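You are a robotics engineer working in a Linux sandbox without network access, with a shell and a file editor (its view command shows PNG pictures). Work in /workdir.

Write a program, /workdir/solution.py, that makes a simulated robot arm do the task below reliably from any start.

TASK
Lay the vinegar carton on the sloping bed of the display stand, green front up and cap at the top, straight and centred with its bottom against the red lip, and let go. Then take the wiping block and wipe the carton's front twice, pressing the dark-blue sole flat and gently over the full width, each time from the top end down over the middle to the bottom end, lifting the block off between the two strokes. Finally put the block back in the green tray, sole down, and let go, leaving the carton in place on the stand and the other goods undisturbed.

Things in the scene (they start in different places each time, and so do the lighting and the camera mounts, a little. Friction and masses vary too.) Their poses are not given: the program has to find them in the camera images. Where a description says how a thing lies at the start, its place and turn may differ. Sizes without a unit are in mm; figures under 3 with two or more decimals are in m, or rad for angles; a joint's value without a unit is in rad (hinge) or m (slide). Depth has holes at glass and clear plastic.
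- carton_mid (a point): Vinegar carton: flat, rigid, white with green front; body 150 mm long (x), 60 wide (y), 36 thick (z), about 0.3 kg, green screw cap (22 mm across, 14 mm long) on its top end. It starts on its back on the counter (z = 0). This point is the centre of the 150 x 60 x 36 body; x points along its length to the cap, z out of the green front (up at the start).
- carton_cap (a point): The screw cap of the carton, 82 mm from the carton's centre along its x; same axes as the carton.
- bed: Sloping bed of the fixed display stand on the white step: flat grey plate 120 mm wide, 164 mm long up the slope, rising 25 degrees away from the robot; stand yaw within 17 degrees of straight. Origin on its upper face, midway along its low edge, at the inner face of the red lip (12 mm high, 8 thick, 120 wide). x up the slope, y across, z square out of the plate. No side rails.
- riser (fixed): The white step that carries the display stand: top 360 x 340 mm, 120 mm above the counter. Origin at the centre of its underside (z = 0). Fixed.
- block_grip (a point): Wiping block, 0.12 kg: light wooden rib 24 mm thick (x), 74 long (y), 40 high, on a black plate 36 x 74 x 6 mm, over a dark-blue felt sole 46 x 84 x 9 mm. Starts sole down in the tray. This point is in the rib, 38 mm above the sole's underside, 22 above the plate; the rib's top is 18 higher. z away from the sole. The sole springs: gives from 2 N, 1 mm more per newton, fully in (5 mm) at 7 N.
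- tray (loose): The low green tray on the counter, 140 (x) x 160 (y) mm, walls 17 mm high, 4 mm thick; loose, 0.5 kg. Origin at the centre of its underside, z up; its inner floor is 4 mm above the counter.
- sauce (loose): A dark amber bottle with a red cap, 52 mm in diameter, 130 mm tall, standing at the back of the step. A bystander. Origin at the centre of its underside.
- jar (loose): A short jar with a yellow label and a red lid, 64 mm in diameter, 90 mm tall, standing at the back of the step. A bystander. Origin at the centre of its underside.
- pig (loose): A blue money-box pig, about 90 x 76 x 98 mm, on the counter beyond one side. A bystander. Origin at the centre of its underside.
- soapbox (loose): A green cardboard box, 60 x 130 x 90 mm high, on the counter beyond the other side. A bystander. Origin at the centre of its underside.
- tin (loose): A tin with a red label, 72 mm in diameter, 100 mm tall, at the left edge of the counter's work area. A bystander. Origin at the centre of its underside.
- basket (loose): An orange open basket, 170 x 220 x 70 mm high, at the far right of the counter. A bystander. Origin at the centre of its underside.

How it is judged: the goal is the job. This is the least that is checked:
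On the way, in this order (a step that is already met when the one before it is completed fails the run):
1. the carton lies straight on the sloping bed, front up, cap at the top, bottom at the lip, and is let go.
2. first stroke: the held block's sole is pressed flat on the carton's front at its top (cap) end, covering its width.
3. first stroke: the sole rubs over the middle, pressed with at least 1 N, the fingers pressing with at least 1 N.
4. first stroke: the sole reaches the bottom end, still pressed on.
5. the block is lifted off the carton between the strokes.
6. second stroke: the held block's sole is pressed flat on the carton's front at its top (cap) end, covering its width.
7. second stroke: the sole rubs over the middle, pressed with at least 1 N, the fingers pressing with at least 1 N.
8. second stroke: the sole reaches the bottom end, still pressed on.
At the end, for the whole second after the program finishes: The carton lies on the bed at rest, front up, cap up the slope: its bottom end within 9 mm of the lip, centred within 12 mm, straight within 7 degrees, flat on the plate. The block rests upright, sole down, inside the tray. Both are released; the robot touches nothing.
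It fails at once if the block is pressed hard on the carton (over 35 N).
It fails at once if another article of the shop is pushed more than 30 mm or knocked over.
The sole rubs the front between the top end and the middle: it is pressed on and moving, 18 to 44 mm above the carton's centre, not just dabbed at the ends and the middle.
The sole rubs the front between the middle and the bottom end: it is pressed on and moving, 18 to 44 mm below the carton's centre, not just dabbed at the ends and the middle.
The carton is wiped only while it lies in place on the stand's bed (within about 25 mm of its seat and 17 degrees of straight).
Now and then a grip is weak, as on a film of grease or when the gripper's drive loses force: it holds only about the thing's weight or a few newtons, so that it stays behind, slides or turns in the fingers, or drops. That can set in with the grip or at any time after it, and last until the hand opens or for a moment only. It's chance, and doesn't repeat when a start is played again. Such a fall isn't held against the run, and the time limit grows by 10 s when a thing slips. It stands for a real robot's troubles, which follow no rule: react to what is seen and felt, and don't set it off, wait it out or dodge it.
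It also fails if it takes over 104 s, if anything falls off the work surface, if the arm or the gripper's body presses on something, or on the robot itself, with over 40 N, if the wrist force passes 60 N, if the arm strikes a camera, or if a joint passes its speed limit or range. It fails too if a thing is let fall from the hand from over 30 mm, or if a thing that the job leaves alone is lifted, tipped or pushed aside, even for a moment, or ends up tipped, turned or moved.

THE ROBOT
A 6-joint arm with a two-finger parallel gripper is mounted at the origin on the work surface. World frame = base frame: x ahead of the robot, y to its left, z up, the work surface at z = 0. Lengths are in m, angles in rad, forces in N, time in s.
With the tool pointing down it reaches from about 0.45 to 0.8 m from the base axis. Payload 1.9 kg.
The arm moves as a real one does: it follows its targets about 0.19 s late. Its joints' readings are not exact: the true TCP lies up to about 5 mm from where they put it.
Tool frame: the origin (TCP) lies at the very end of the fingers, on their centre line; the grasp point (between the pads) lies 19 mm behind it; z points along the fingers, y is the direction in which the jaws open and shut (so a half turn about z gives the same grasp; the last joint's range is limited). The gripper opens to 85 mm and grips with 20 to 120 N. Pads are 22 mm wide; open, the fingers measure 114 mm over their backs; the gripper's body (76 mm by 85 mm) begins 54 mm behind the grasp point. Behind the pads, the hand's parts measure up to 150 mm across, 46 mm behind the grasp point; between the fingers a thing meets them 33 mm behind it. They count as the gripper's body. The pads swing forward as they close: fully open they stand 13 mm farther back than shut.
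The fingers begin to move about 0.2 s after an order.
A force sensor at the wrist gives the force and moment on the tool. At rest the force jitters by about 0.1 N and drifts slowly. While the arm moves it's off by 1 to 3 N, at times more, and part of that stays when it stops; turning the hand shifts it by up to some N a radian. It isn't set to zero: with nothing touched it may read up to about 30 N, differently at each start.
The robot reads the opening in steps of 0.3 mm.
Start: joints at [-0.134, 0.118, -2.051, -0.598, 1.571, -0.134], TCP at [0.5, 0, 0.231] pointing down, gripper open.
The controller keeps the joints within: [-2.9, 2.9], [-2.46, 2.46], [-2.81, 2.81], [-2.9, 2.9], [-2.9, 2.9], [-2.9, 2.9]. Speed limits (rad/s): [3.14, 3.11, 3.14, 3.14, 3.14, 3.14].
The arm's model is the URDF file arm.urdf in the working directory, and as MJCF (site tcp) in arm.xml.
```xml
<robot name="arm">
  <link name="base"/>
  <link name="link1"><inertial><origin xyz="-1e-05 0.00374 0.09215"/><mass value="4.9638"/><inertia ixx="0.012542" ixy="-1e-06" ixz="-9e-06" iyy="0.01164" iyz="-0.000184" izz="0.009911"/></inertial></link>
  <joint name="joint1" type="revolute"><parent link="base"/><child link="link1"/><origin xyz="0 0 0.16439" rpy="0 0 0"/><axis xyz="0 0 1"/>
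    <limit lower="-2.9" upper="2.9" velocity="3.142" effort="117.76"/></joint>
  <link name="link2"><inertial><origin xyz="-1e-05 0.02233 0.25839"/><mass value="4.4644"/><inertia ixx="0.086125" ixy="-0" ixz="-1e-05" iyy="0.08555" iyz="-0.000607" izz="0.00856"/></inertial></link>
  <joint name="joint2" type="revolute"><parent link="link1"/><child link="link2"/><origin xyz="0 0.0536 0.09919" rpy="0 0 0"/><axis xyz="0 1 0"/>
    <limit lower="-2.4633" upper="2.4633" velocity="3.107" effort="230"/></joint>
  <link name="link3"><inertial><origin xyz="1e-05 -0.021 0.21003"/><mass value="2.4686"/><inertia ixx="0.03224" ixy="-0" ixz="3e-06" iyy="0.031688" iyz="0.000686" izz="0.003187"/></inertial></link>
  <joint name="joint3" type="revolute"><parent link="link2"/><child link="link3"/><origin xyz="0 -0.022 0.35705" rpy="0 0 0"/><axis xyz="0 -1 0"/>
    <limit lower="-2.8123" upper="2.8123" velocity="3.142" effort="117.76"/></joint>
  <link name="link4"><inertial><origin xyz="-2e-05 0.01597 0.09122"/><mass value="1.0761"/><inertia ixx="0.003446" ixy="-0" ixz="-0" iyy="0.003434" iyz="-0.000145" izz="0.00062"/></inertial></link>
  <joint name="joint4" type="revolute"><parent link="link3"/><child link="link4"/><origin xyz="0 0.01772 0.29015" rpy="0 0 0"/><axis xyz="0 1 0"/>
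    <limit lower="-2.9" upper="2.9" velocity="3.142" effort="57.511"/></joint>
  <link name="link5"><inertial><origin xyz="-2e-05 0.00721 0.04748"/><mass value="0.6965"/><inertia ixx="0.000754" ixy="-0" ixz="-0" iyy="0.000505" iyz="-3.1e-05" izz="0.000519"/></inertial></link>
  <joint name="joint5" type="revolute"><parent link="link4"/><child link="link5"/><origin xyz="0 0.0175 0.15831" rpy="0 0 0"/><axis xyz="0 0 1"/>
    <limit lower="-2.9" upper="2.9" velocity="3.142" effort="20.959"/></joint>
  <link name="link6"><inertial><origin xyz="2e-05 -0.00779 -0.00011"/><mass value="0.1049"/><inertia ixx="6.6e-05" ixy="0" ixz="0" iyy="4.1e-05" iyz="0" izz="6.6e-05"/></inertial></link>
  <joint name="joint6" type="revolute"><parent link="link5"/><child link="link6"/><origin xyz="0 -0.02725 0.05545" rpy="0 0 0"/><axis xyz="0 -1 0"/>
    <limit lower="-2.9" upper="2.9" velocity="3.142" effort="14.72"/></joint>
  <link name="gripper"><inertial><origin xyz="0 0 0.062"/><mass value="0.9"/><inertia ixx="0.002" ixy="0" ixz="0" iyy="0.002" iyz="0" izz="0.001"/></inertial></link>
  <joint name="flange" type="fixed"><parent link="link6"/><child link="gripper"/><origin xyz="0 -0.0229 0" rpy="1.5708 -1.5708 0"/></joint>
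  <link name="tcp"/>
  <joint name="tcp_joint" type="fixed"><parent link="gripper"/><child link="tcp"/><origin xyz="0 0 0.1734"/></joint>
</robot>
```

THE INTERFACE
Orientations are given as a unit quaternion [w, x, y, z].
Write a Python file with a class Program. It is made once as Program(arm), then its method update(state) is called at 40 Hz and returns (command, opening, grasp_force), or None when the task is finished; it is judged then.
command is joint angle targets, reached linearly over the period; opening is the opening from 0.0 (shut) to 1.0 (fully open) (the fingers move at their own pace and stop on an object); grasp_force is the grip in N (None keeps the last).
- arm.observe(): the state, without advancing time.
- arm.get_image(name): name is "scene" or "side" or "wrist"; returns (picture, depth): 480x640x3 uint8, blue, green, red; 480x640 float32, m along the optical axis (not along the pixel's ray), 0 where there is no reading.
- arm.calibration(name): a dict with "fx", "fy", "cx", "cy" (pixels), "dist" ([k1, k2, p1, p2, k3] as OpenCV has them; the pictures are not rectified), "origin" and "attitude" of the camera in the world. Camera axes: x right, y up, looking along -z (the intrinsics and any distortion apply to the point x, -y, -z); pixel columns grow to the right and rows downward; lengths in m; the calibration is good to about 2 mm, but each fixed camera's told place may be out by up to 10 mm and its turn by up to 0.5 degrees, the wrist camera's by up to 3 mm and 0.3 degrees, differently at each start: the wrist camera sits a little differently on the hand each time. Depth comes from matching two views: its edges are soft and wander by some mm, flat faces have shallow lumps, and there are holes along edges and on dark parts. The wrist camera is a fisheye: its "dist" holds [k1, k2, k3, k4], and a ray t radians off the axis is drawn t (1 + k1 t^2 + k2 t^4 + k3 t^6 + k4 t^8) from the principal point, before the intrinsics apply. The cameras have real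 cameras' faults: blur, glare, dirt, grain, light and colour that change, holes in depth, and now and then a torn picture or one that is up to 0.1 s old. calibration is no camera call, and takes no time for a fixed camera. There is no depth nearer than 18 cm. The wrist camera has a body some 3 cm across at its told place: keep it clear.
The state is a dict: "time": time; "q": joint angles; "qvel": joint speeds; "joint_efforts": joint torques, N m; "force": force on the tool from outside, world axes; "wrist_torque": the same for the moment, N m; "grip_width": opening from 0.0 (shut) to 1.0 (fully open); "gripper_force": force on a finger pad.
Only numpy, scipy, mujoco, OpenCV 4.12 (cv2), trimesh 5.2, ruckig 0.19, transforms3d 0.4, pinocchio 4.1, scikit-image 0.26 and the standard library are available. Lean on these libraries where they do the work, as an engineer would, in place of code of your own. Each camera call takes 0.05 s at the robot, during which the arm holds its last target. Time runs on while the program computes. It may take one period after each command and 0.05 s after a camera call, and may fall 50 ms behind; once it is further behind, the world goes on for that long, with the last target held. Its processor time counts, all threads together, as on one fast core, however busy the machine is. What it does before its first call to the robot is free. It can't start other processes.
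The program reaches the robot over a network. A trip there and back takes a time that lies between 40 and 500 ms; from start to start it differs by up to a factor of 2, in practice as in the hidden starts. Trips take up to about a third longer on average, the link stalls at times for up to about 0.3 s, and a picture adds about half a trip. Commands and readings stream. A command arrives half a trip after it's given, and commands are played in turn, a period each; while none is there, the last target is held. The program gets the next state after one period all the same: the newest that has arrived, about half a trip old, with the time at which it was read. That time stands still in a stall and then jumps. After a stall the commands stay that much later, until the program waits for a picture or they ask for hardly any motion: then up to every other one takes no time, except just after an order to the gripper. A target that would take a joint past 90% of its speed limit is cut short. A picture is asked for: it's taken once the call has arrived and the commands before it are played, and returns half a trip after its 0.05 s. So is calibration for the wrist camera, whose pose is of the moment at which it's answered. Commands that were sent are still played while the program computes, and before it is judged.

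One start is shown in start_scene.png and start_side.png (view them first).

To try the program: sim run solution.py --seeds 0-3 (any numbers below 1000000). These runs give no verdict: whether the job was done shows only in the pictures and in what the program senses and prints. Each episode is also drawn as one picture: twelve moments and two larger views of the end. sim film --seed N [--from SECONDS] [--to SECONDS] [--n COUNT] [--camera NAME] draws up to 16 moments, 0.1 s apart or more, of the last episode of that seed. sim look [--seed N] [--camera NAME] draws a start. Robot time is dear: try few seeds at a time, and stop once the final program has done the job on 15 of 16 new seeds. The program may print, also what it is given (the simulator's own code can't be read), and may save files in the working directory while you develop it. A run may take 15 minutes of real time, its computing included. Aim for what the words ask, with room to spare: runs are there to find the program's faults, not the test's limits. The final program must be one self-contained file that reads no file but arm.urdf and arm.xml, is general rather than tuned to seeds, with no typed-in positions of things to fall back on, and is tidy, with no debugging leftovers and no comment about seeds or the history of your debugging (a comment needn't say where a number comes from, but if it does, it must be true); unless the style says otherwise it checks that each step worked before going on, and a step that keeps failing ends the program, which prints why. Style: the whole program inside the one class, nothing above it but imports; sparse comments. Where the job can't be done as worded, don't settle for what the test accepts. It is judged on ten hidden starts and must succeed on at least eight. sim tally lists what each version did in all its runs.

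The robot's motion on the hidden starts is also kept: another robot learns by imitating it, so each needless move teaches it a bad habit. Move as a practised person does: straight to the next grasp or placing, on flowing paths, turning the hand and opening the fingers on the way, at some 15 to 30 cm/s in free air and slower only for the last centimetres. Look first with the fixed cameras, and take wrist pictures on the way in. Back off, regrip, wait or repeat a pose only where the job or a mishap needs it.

```bash
cd /workdir; ls -la; cat arm.xml; sim --help; nproc
```

View /workdir/start_scene.png

View /workdir/start_side.png

```text
total 700
drwxr-xr-x  3 agent agent   4096 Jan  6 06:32 .
drwxr-xr-x 23 root  root    4096 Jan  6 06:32 ..
-rw-r--r--  1 agent agent   3038 Jan  1  1970 arm.urdf
-rw-r--r--  1 agent agent   2075 Jan  1  1970 arm.xml
drwxr-xr-x  2 agent agent   4096 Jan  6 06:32 pics
-rw-r--r--  1 agent agent 374667 Jan  1  1970 start_scene.png
-rw-r--r--  1 agent agent 316461 Jan  1  1970 start_side.png
<mujoco model="arm">
  <compiler angle="radian" eulerseq="XYZ"/>
  <worldbody>
    <body name="link1" pos="0 0 0.16439" euler="0 0 0">
      <joint name="joint1" axis="0 0 1" range="-2.9 2.9" armature="2.7"/>
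      <inertial pos="-1e-05 0.00374 0.09215" mass="4.9638" fullinertia="0.012542 0.01164 0.009911 -1e-06 -9e-06 -0.000184"/>
      <body name="link2" pos="0 0.0536 0.09919" euler="0 0 0">
        <joint name="joint2" axis="0 1 0" range="-2.4633 2.4633" armature="7.08"/>
        <inertial pos="-1e-05 0.02233 0.25839" mass="4.4644" fullinertia="0.086125 0.08555 0.00856 -0 -1e-05 -0.000607"/>
        <body name="link3" pos="0 -0.022 0.35705" euler="0 0 0">
          <joint name="joint3" axis="0 -1 0" range="-2.8123 2.8123" armature="2.45"/>
          <inertial pos="1e-05 -0.021 0.21003" mass="2.4686" fullinertia="0.03224 0.031688 0.003187 -0 3e-06 0.000686"/>
          <body name="link4" pos="0 0.01772 0.29015" euler="0 0 0">
            <joint name="joint4" axis="0 1 0" range="-2.9 2.9" armature="0.511"/>
            <inertial pos="-2e-05 0.01597 0.09122" mass="1.0761" fullinertia="0.003446 0.003434 0.00062 -0 -0 -0.000145"/>
            <body name="link5" pos="0 0.0175 0.15831" euler="0 0 0">
              <joint name="joint5" axis="0 0 1" range="-2.9 2.9" armature="0.273"/>
              <inertial pos="-2e-05 0.00721 0.04748" mass="0.6965" fullinertia="0.000754 0.000505 0.000519 -0 -0 -3.1e-05"/>
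              <body name="link6" pos="0 -0.02725 0.05545" euler="0 0 0">
                <joint name="joint6" axis="0 -1 0" range="-2.9 2.9" armature="0.228"/>
                <inertial pos="2e-05 -0.00779 -0.00011" mass="0.1049" fullinertia="6.6e-05 4.1e-05 6.6e-05 0 0 0"/>
                <body name="gripper" pos="0 -0.0229 0" euler="1.5708 -1.5708 0">
                  <inertial pos="0 0 0.062" mass="0.9" diaginertia="0.002 0.002 0.001"/>
                  <site name="tcp" pos="0 0 0.1734"/>
                </body>
              </body>
            </body>
          </body>
        </body>
      </body>
    </body>
  </worldbody>
</mujoco>usage: sim [-h] {run,look,film,tally} ...

positional arguments:
  {run,look,film,tally}

options:
  -h, --help            show this help message and exit
4
```

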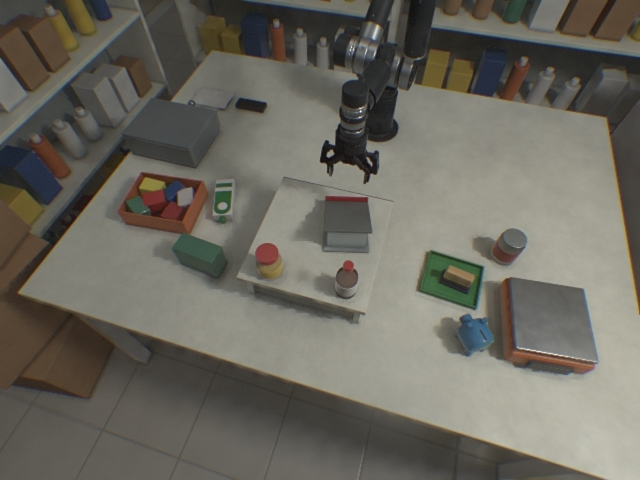

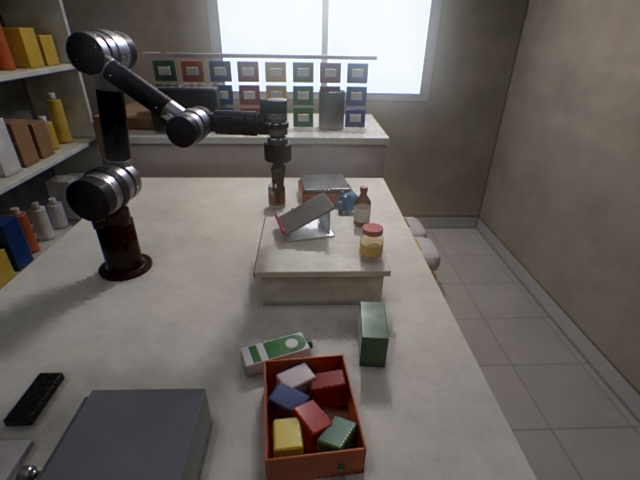

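```bash
cd /workdir; sim run --help; sim look --help; sim film --help; sim tally --help; ls pics; python -c "import matplotlib; print(matplotlib.__version__)"; python --version
mkdir -p data dev
cat > dev/cap.py <<'E'
import numpy as np, pickle, time, os
class Program:
    def __init__(s, arm):
        s.arm=arm
        d={}
        st=arm.observe(); print(st)
        for n in ("scene","side","wrist"):
            d[n]=(arm.get_image(n),arm.calibration(n)); print(n,d[n][1],arm.observe()['time'])
        d['st']=arm.observe()
        k=len(os.listdir('/workdir/data'))
        pickle.dump(d,open(f'/workdir/data/s_{time.time_ns()}.pkl','wb'))
    def update(s,st): return None
E
sim run dev/cap.py --seeds 0-1; ls data
```

```text
usage: sim run [-h] [--seeds SEEDS] [--film] program

positional arguments:
  program

options:
  -h, --help     show this help message and exit
  --seeds SEEDS
  --film
usage: sim look [-h] [--seed SEED] [--camera CAMERA]

options:
  -h, --help       show this help message and exit
  --seed SEED
  --camera CAMERA
usage: sim film [-h] [--seed SEED] [--from START] [--to STOP] [--n N]
                [--camera CAMERA]

options:
  -h, --help       show this help message and exit
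  --seed SEED
  --from START
  --to STOP
  --n N
  --camera CAMERA
usage: sim tally [-h] [program]

positional arguments:
  program

options:
  -h, --help  show this help message and exit
Python 3.13.15
seed 0: ran (2.07 s)
  peaks (forces smoothed over 0.04 s; joint_speed as a share of its limit): {'wrist_N': 0.02, 'joint_speed': 0.0}
  printed:
    {'time': 0.0, 'q': array([-0.13400177,  0.11820527, -2.05137692, -0.59756018,  1.57080027,
           -0.13400391]), 'qvel': array([ 3.29729294e-04, -3.70201815e-04, -1.23433290e-03,  6.29952302e-04,
           -4.68987208e-04, -4.77424923e-05]), 'joint_efforts': array([ 3.04738288e-02, -2.52432394e+01,  1.83092836e+01, -4.42220531e+00,
           -7.83677491e-03,  1.47101435e-02]), 'force': array([ 2.97581141,  5.76271892, -9.65531023]), 'wrist_torque': array([ 0.10737134, -0.07804495, -0.01282093]), 'gripper_force': 0.0, 'grip_width': 0.9982201405152225}
    scene {'fx': 391.31, 'fy': 390.74, 'cx': 316.67, 'cy': 237.13, 'dist': array([-0.05383,  0.0624 ,  0.00013,  0.00065, -0.02057]), 'origin': array([1.16886642, 0.13924122, 1.0262493 ]), 'attitude': array([0.55883607, 0.16480058, 0.22200053, 0.78183041])} 0.1583
    side {'fx': 390.7, 'fy': 390.15, 'cx': 324.14, 'cy': 242.49, 'dist': array([-0.05513,  0.06234, -0.00062,  0.00087, -0.02063]), 'origin': array([ 0.55957191, -1.08339789,  0.66396953]), 'attitude': array([ 0.85746943,  0.51324884, -0.02100103, -0.02967775])} 0.4
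    wrist {'fx': 419.3, 'fy': 419.0, 'cx': 319.5, 'cy': 239.5, 'dist': array([-0.012,  0.   ,  0.   ,  0.   ]), 'origin': array([ 0.57903517, -0.01470179,  0.37373878]), 'attitude': array([ 0.69873859, -0.11049093,  0.11032672, -0.69812904])} 0.7167
seed 1: ran (1.99 s)
  peaks (forces smoothed over 0.04 s; joint_speed as a share of its limit): {'wrist_N': 0.02, 'joint_speed': 0.0}
  printed:
    {'time': 0.0, 'q': array([-0.13399991,  0.11820697, -2.05137951, -0.59756203,  1.57080079,
           -0.133999  ]), 'qvel': array([-2.91637733e-04,  6.78186034e-05, -1.10180602e-03,  9.66523114e-04,
            1.26008327e-03,  7.36280001e-04]), 'joint_efforts': array([  0.03843717, -25.29139369,  18.3274587 ,  -4.41675179,
             0.03274262,   0.03421814]), 'force': array([ 0.87010194, -5.46296041, -2.48892109]), 'wrist_torque': array([-0.01007449,  0.03930426, -0.08036903]), 'gripper_force': 0.0, 'grip_width': 0.9982201405152225}
    scene {'fx': 391.31, 'fy': 390.74, 'cx': 316.67, 'cy': 237.13, 'dist': array([-0.05383,  0.0624 ,  0.00013,  0.00065, -0.02057]), 'origin': array([1.17379877, 0.11673937, 0.98560244]), 'attitude': array([0.57803562, 0.17144677, 0.2219621 , 0.76629868])} 0.1417
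    side {'fx': 390.7, 'fy': 390.15, 'cx': 324.14, 'cy': 242.49, 'dist': array([-0.05513,  0.06234, -0.00062,  0.00087, -0.02063]), 'origin': array([ 0.55889184, -1.0691459 ,  0.67994407]), 'attitude': array([ 0.86099525,  0.50643171, -0.01191482, -0.04552076])} 0.35
    wrist {'fx': 419.3, 'fy': 419.0, 'cx': 319.5, 'cy': 239.5, 'dist': array([-0.012,  0.   ,  0.   ,  0.   ]), 'origin': array([ 0.57903507, -0.01470316,  0.37373999]), 'attitude': array([ 0.6987387 , -0.11049081,  0.11032648, -0.69812899])} 0.65
2 run
s_1799217157447541765.pkl
s_1799217157638100319.pkl
Traceback (most recent call last):
  File "<string>", line 1, in <module>
    import matplotlib; print(matplotlib.__version__)
    ^^^^^^^^^^^^^^^^^
ModuleNotFoundError: No module named 'matplotlib'
```

```bash
cd /workdir; sed -i 's/; print(st)//; s/; print(n,d.*$//' dev/cap.py; sim run dev/cap.py --seeds 2-11 | grep seed; ls data pics
cat > dev/v.py <<'E'
import pickle,glob,cv2,numpy as np
fs=sorted(glob.glob('data/s_*.pkl'))
D=[pickle.load(open(f,'rb')) for f in fs]
for n in ('scene','side','wrist'):
    ims=[d[n][0][0] for d in D[:12]]
    cv2.imwrite(f'pics/all_{n}.png',np.vstack([np.hstack(ims[i:i+3]) for i in range(0,12,3)]))
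E
python dev/v.py
```

View /workdir/pics/all_scene.png

View /workdir/pics/all_wrist.png

```text
seed 2: ran (2.16 s)
seed 3: ran (2.08 s)
seed 4: ran (2.01 s)
seed 5: ran (2.48 s)
seed 6: ran (2.15 s)
seed 7: ran (2.41 s)
seed 8: ran (1.97 s)
seed 9: ran (2.14 s)
seed 10: ran (2.43 s)
seed 11: ran (2.45 s)
data:
s_1799217157447541765.pkl
s_1799217157638100319.pkl
s_1799217176524746377.pkl
s_1799217176585436905.pkl
s_1799217177090354690.pkl
s_1799217177632779347.pkl
s_1799217184313935446.pkl
s_1799217184316462167.pkl
s_1799217185339978813.pkl
s_1799217185575846486.pkl
s_1799217191191844186.pkl
s_1799217191625404063.pkl

pics:
```

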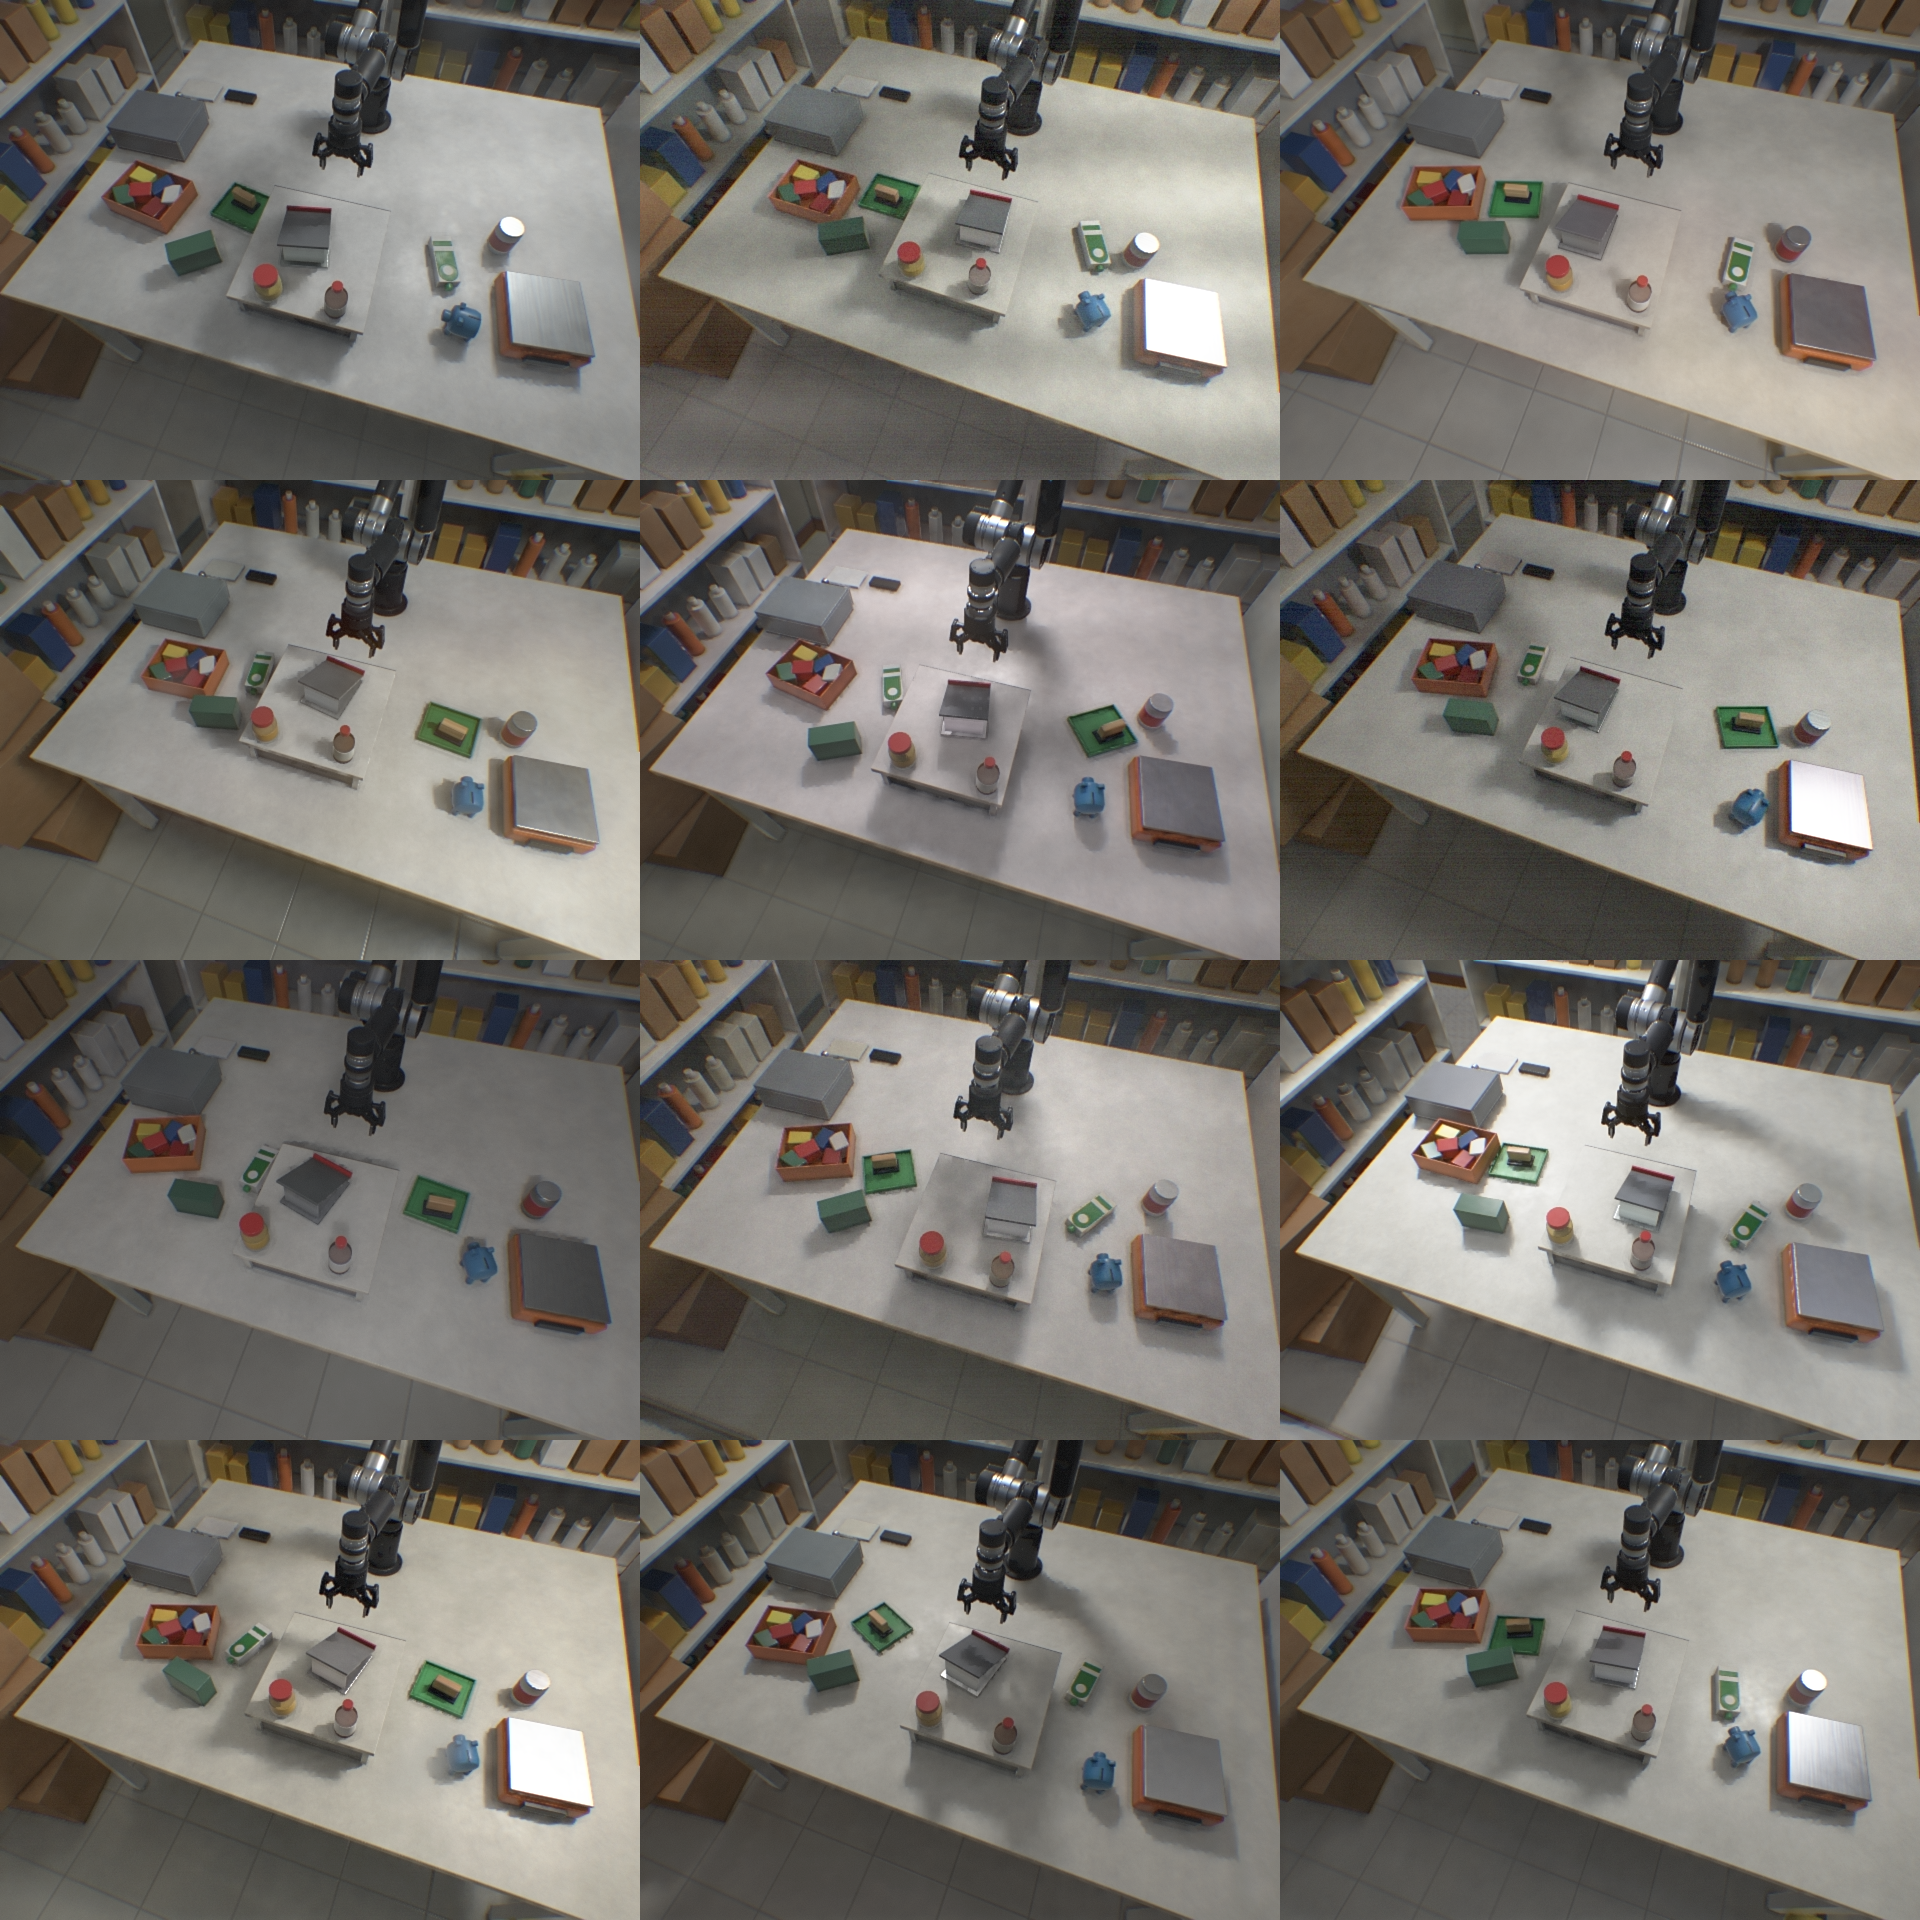

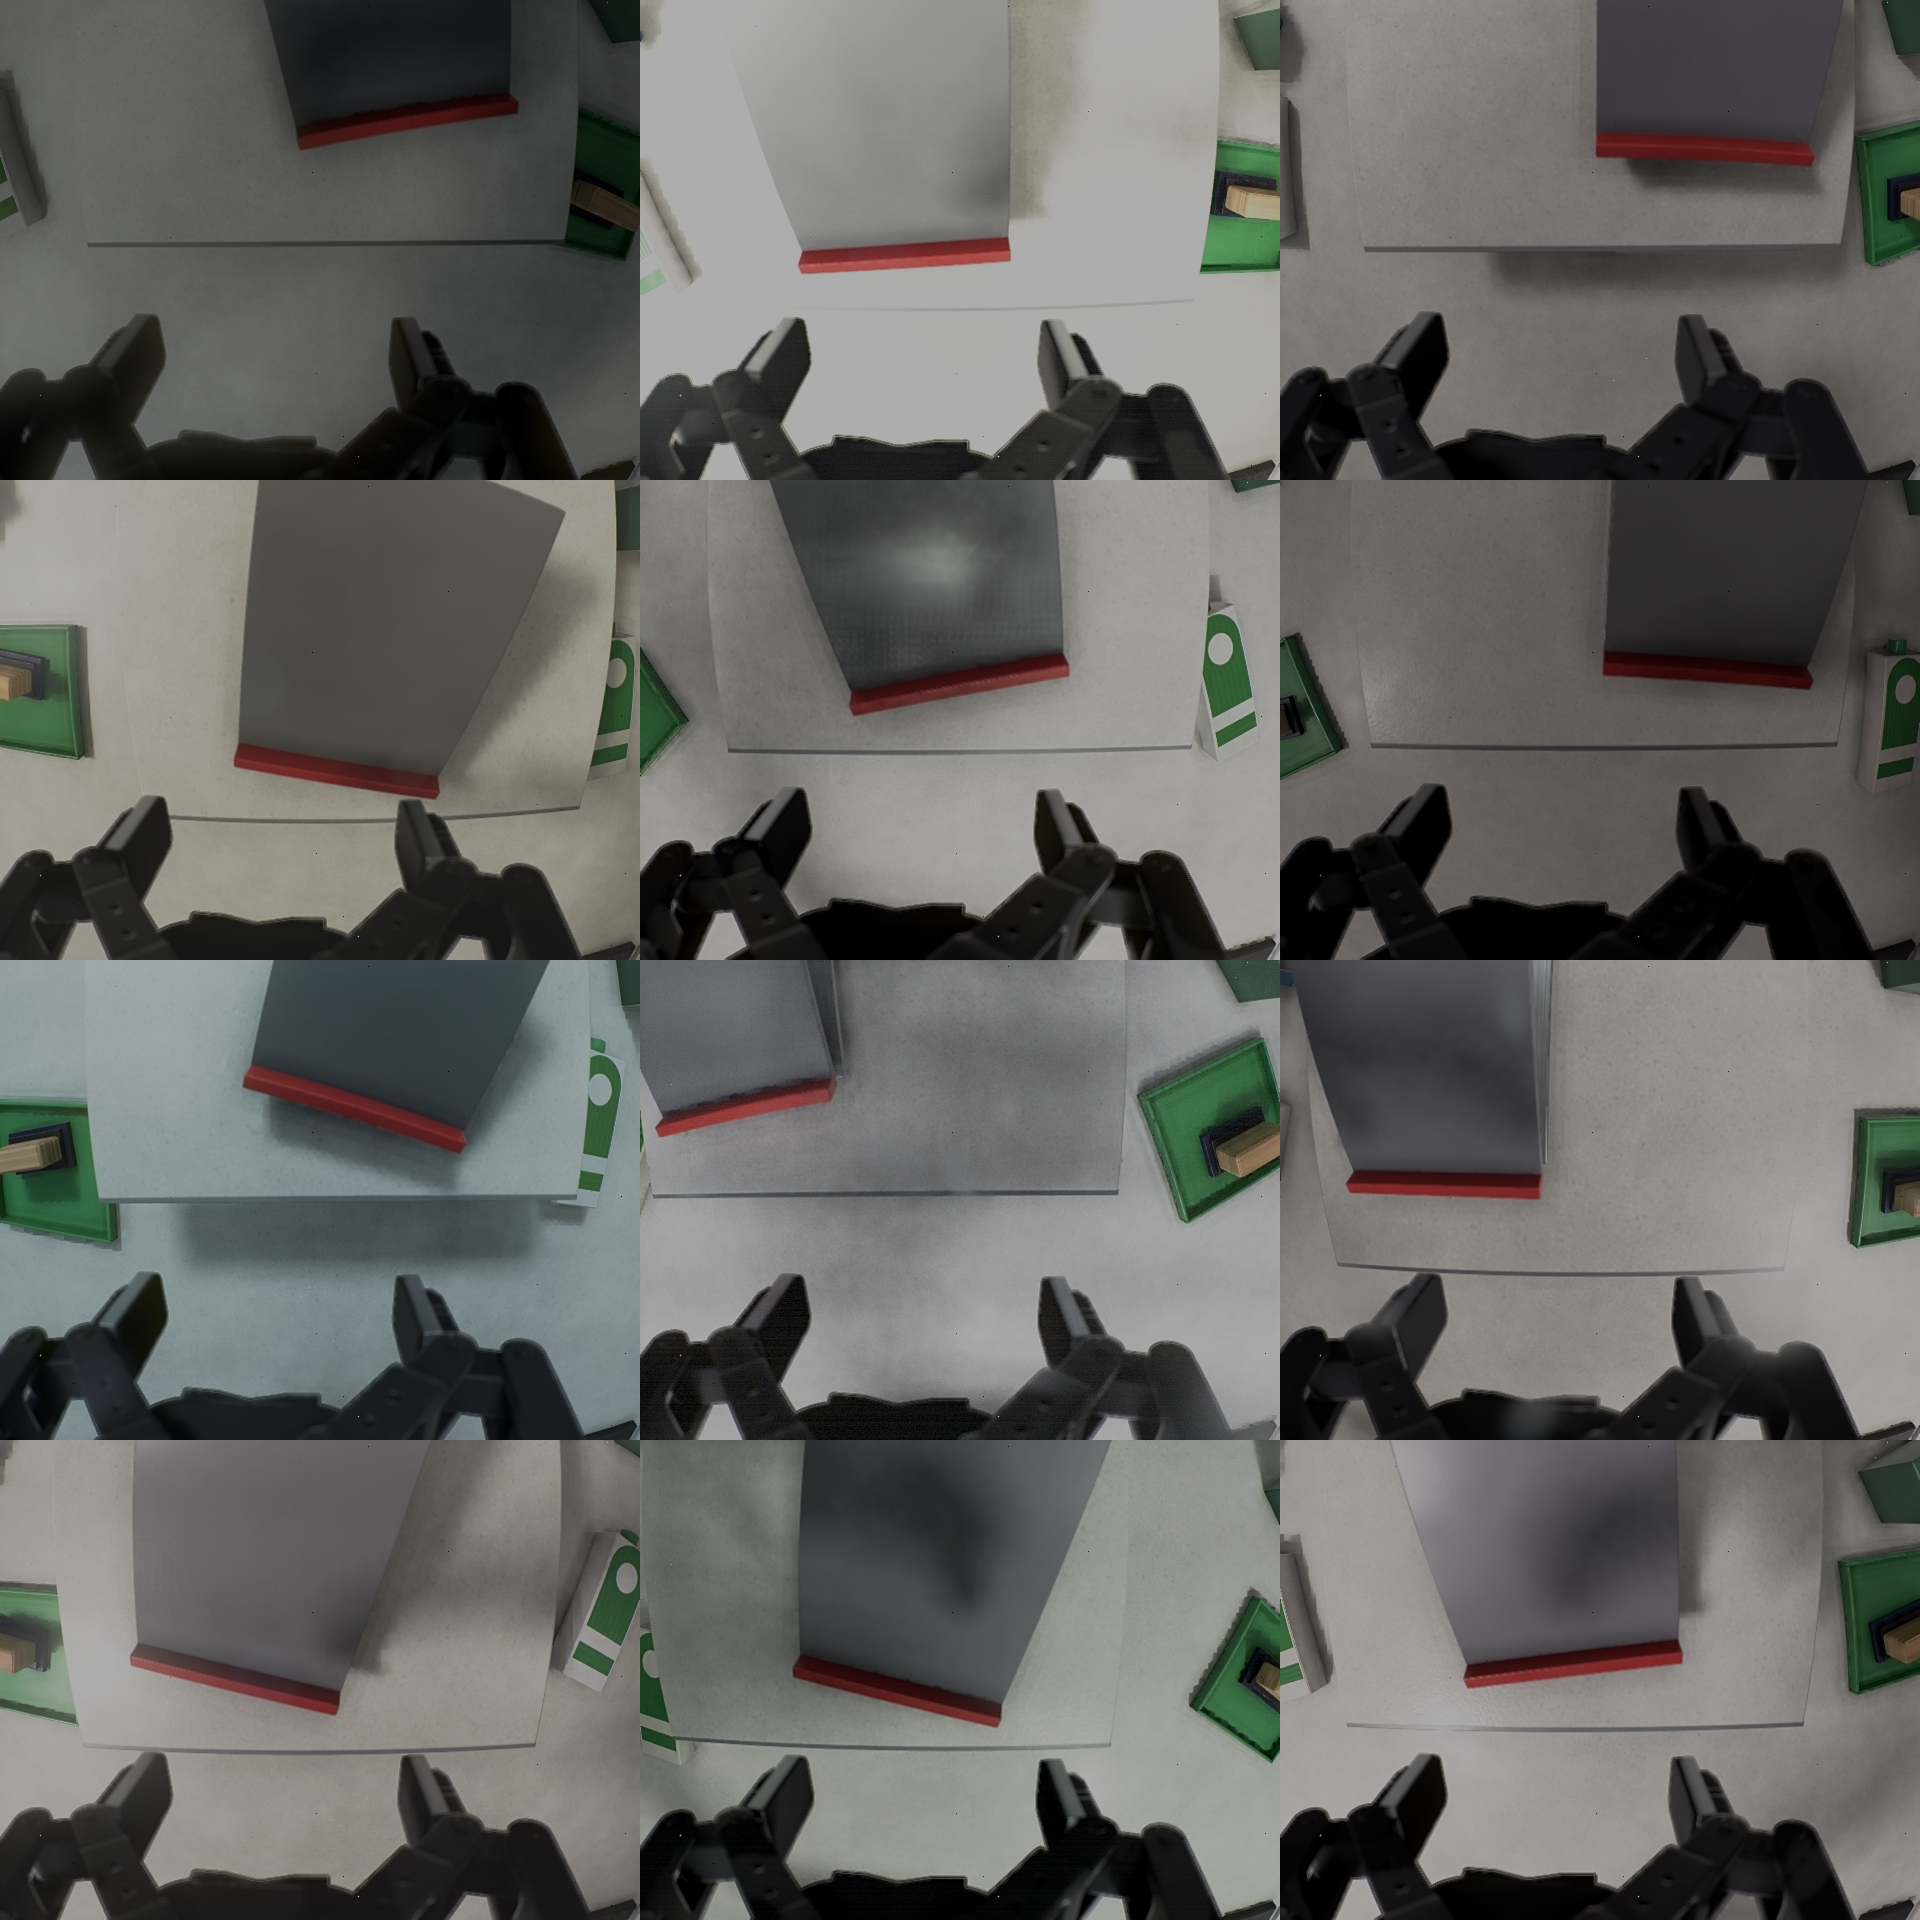

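```bash
cd /workdir; cat > dev/u.py <<'E'
import pickle,glob,cv2,numpy as np
from scipy.spatial.transform import Rotation as Rot
def load(): return [pickle.load(open(f,'rb')) for f in sorted(glob.glob('/workdir/data/s_*.pkl'))]
def rays(c):
    K=np.array([[c['fx'],0,c['cx']],[0,c['fy'],c['cy']],[0,0,1.]])
    uv=np.stack(np.meshgrid(np.arange(640.),np.arange(480.)),-1).reshape(-1,1,2)
    f=cv2.fisheye.undistortPoints if len(c['dist'])==4 else cv2.undistortPoints
    xy=f(uv,K,np.array(c['dist'])).reshape(480,640,2)
    return np.dstack([xy[...,0],-xy[...,1],-np.ones((480,640))])
def cloud(v):
    (im,d),c=v
    R=Rot.from_quat(c['attitude'],scalar_first=True).as_matrix()
    return (rays(c)*d[...,None])@R.T+c['origin'],d>0,im
def ortho(P,ok,im,res=.002,x0=.3,x1=1.,y0=-.65,y1=.65,zmax=.25):
    H=int((x1-x0)/res);W=int((y1-y0)/res)
    p=P[ok];c=im[ok];o=np.argsort(p[:,2]);p=p[o];c=c[o]
    i=((x1-p[:,0])/res).astype(int);j=((y1-p[:,1])/res).astype(int);m=(i>=0)&(i<H)&(j>=0)&(j<W)&(p[:,2]<zmax)
    C=np.zeros((H,W,3),np.uint8);Z=np.zeros((H,W),np.uint8)
    C[i[m],j[m]]=c[m];Z[i[m],j[m]]=np.clip((p[m,2]+.02)/(zmax+.02)*255,1,255)
    Zc=cv2.applyColorMap(Z,cv2.COLORMAP_TURBO);Zc[Z==0]=0
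    return C,Zc
E
cat > dev/v2.py <<'E'
from u import *
D=load()
rows=[]
for k in (0,3):
  for n in('scene','side','wrist'):
    rows.append(np.hstack(ortho(*cloud(D[k][n]),res=.003 if 0 else .002)))
cv2.imwrite('../pics/o.png',np.vstack(rows))
rows=[]
for k in (0,3,5):
    r=[]
    for n in('scene','side','wrist'):
        P,ok,im=cloud(D[k][n]); z=cv2.applyColorMap(np.clip((P[...,2]+.02)/.1*255,0,255).astype(np.uint8) if n!='wrist' else np.clip((P[...,2]-.1)/.13*255,0,255).astype(np.uint8),cv2.COLORMAP_TURBO); z[~ok]=0; r.append(z)
    rows.append(np.hstack(r))
cv2.imwrite('../pics/z.png',np.vstack(rows))
E
cd dev; python v2.py
```

View /workdir/pics/o.png

View /workdir/pics/z.png

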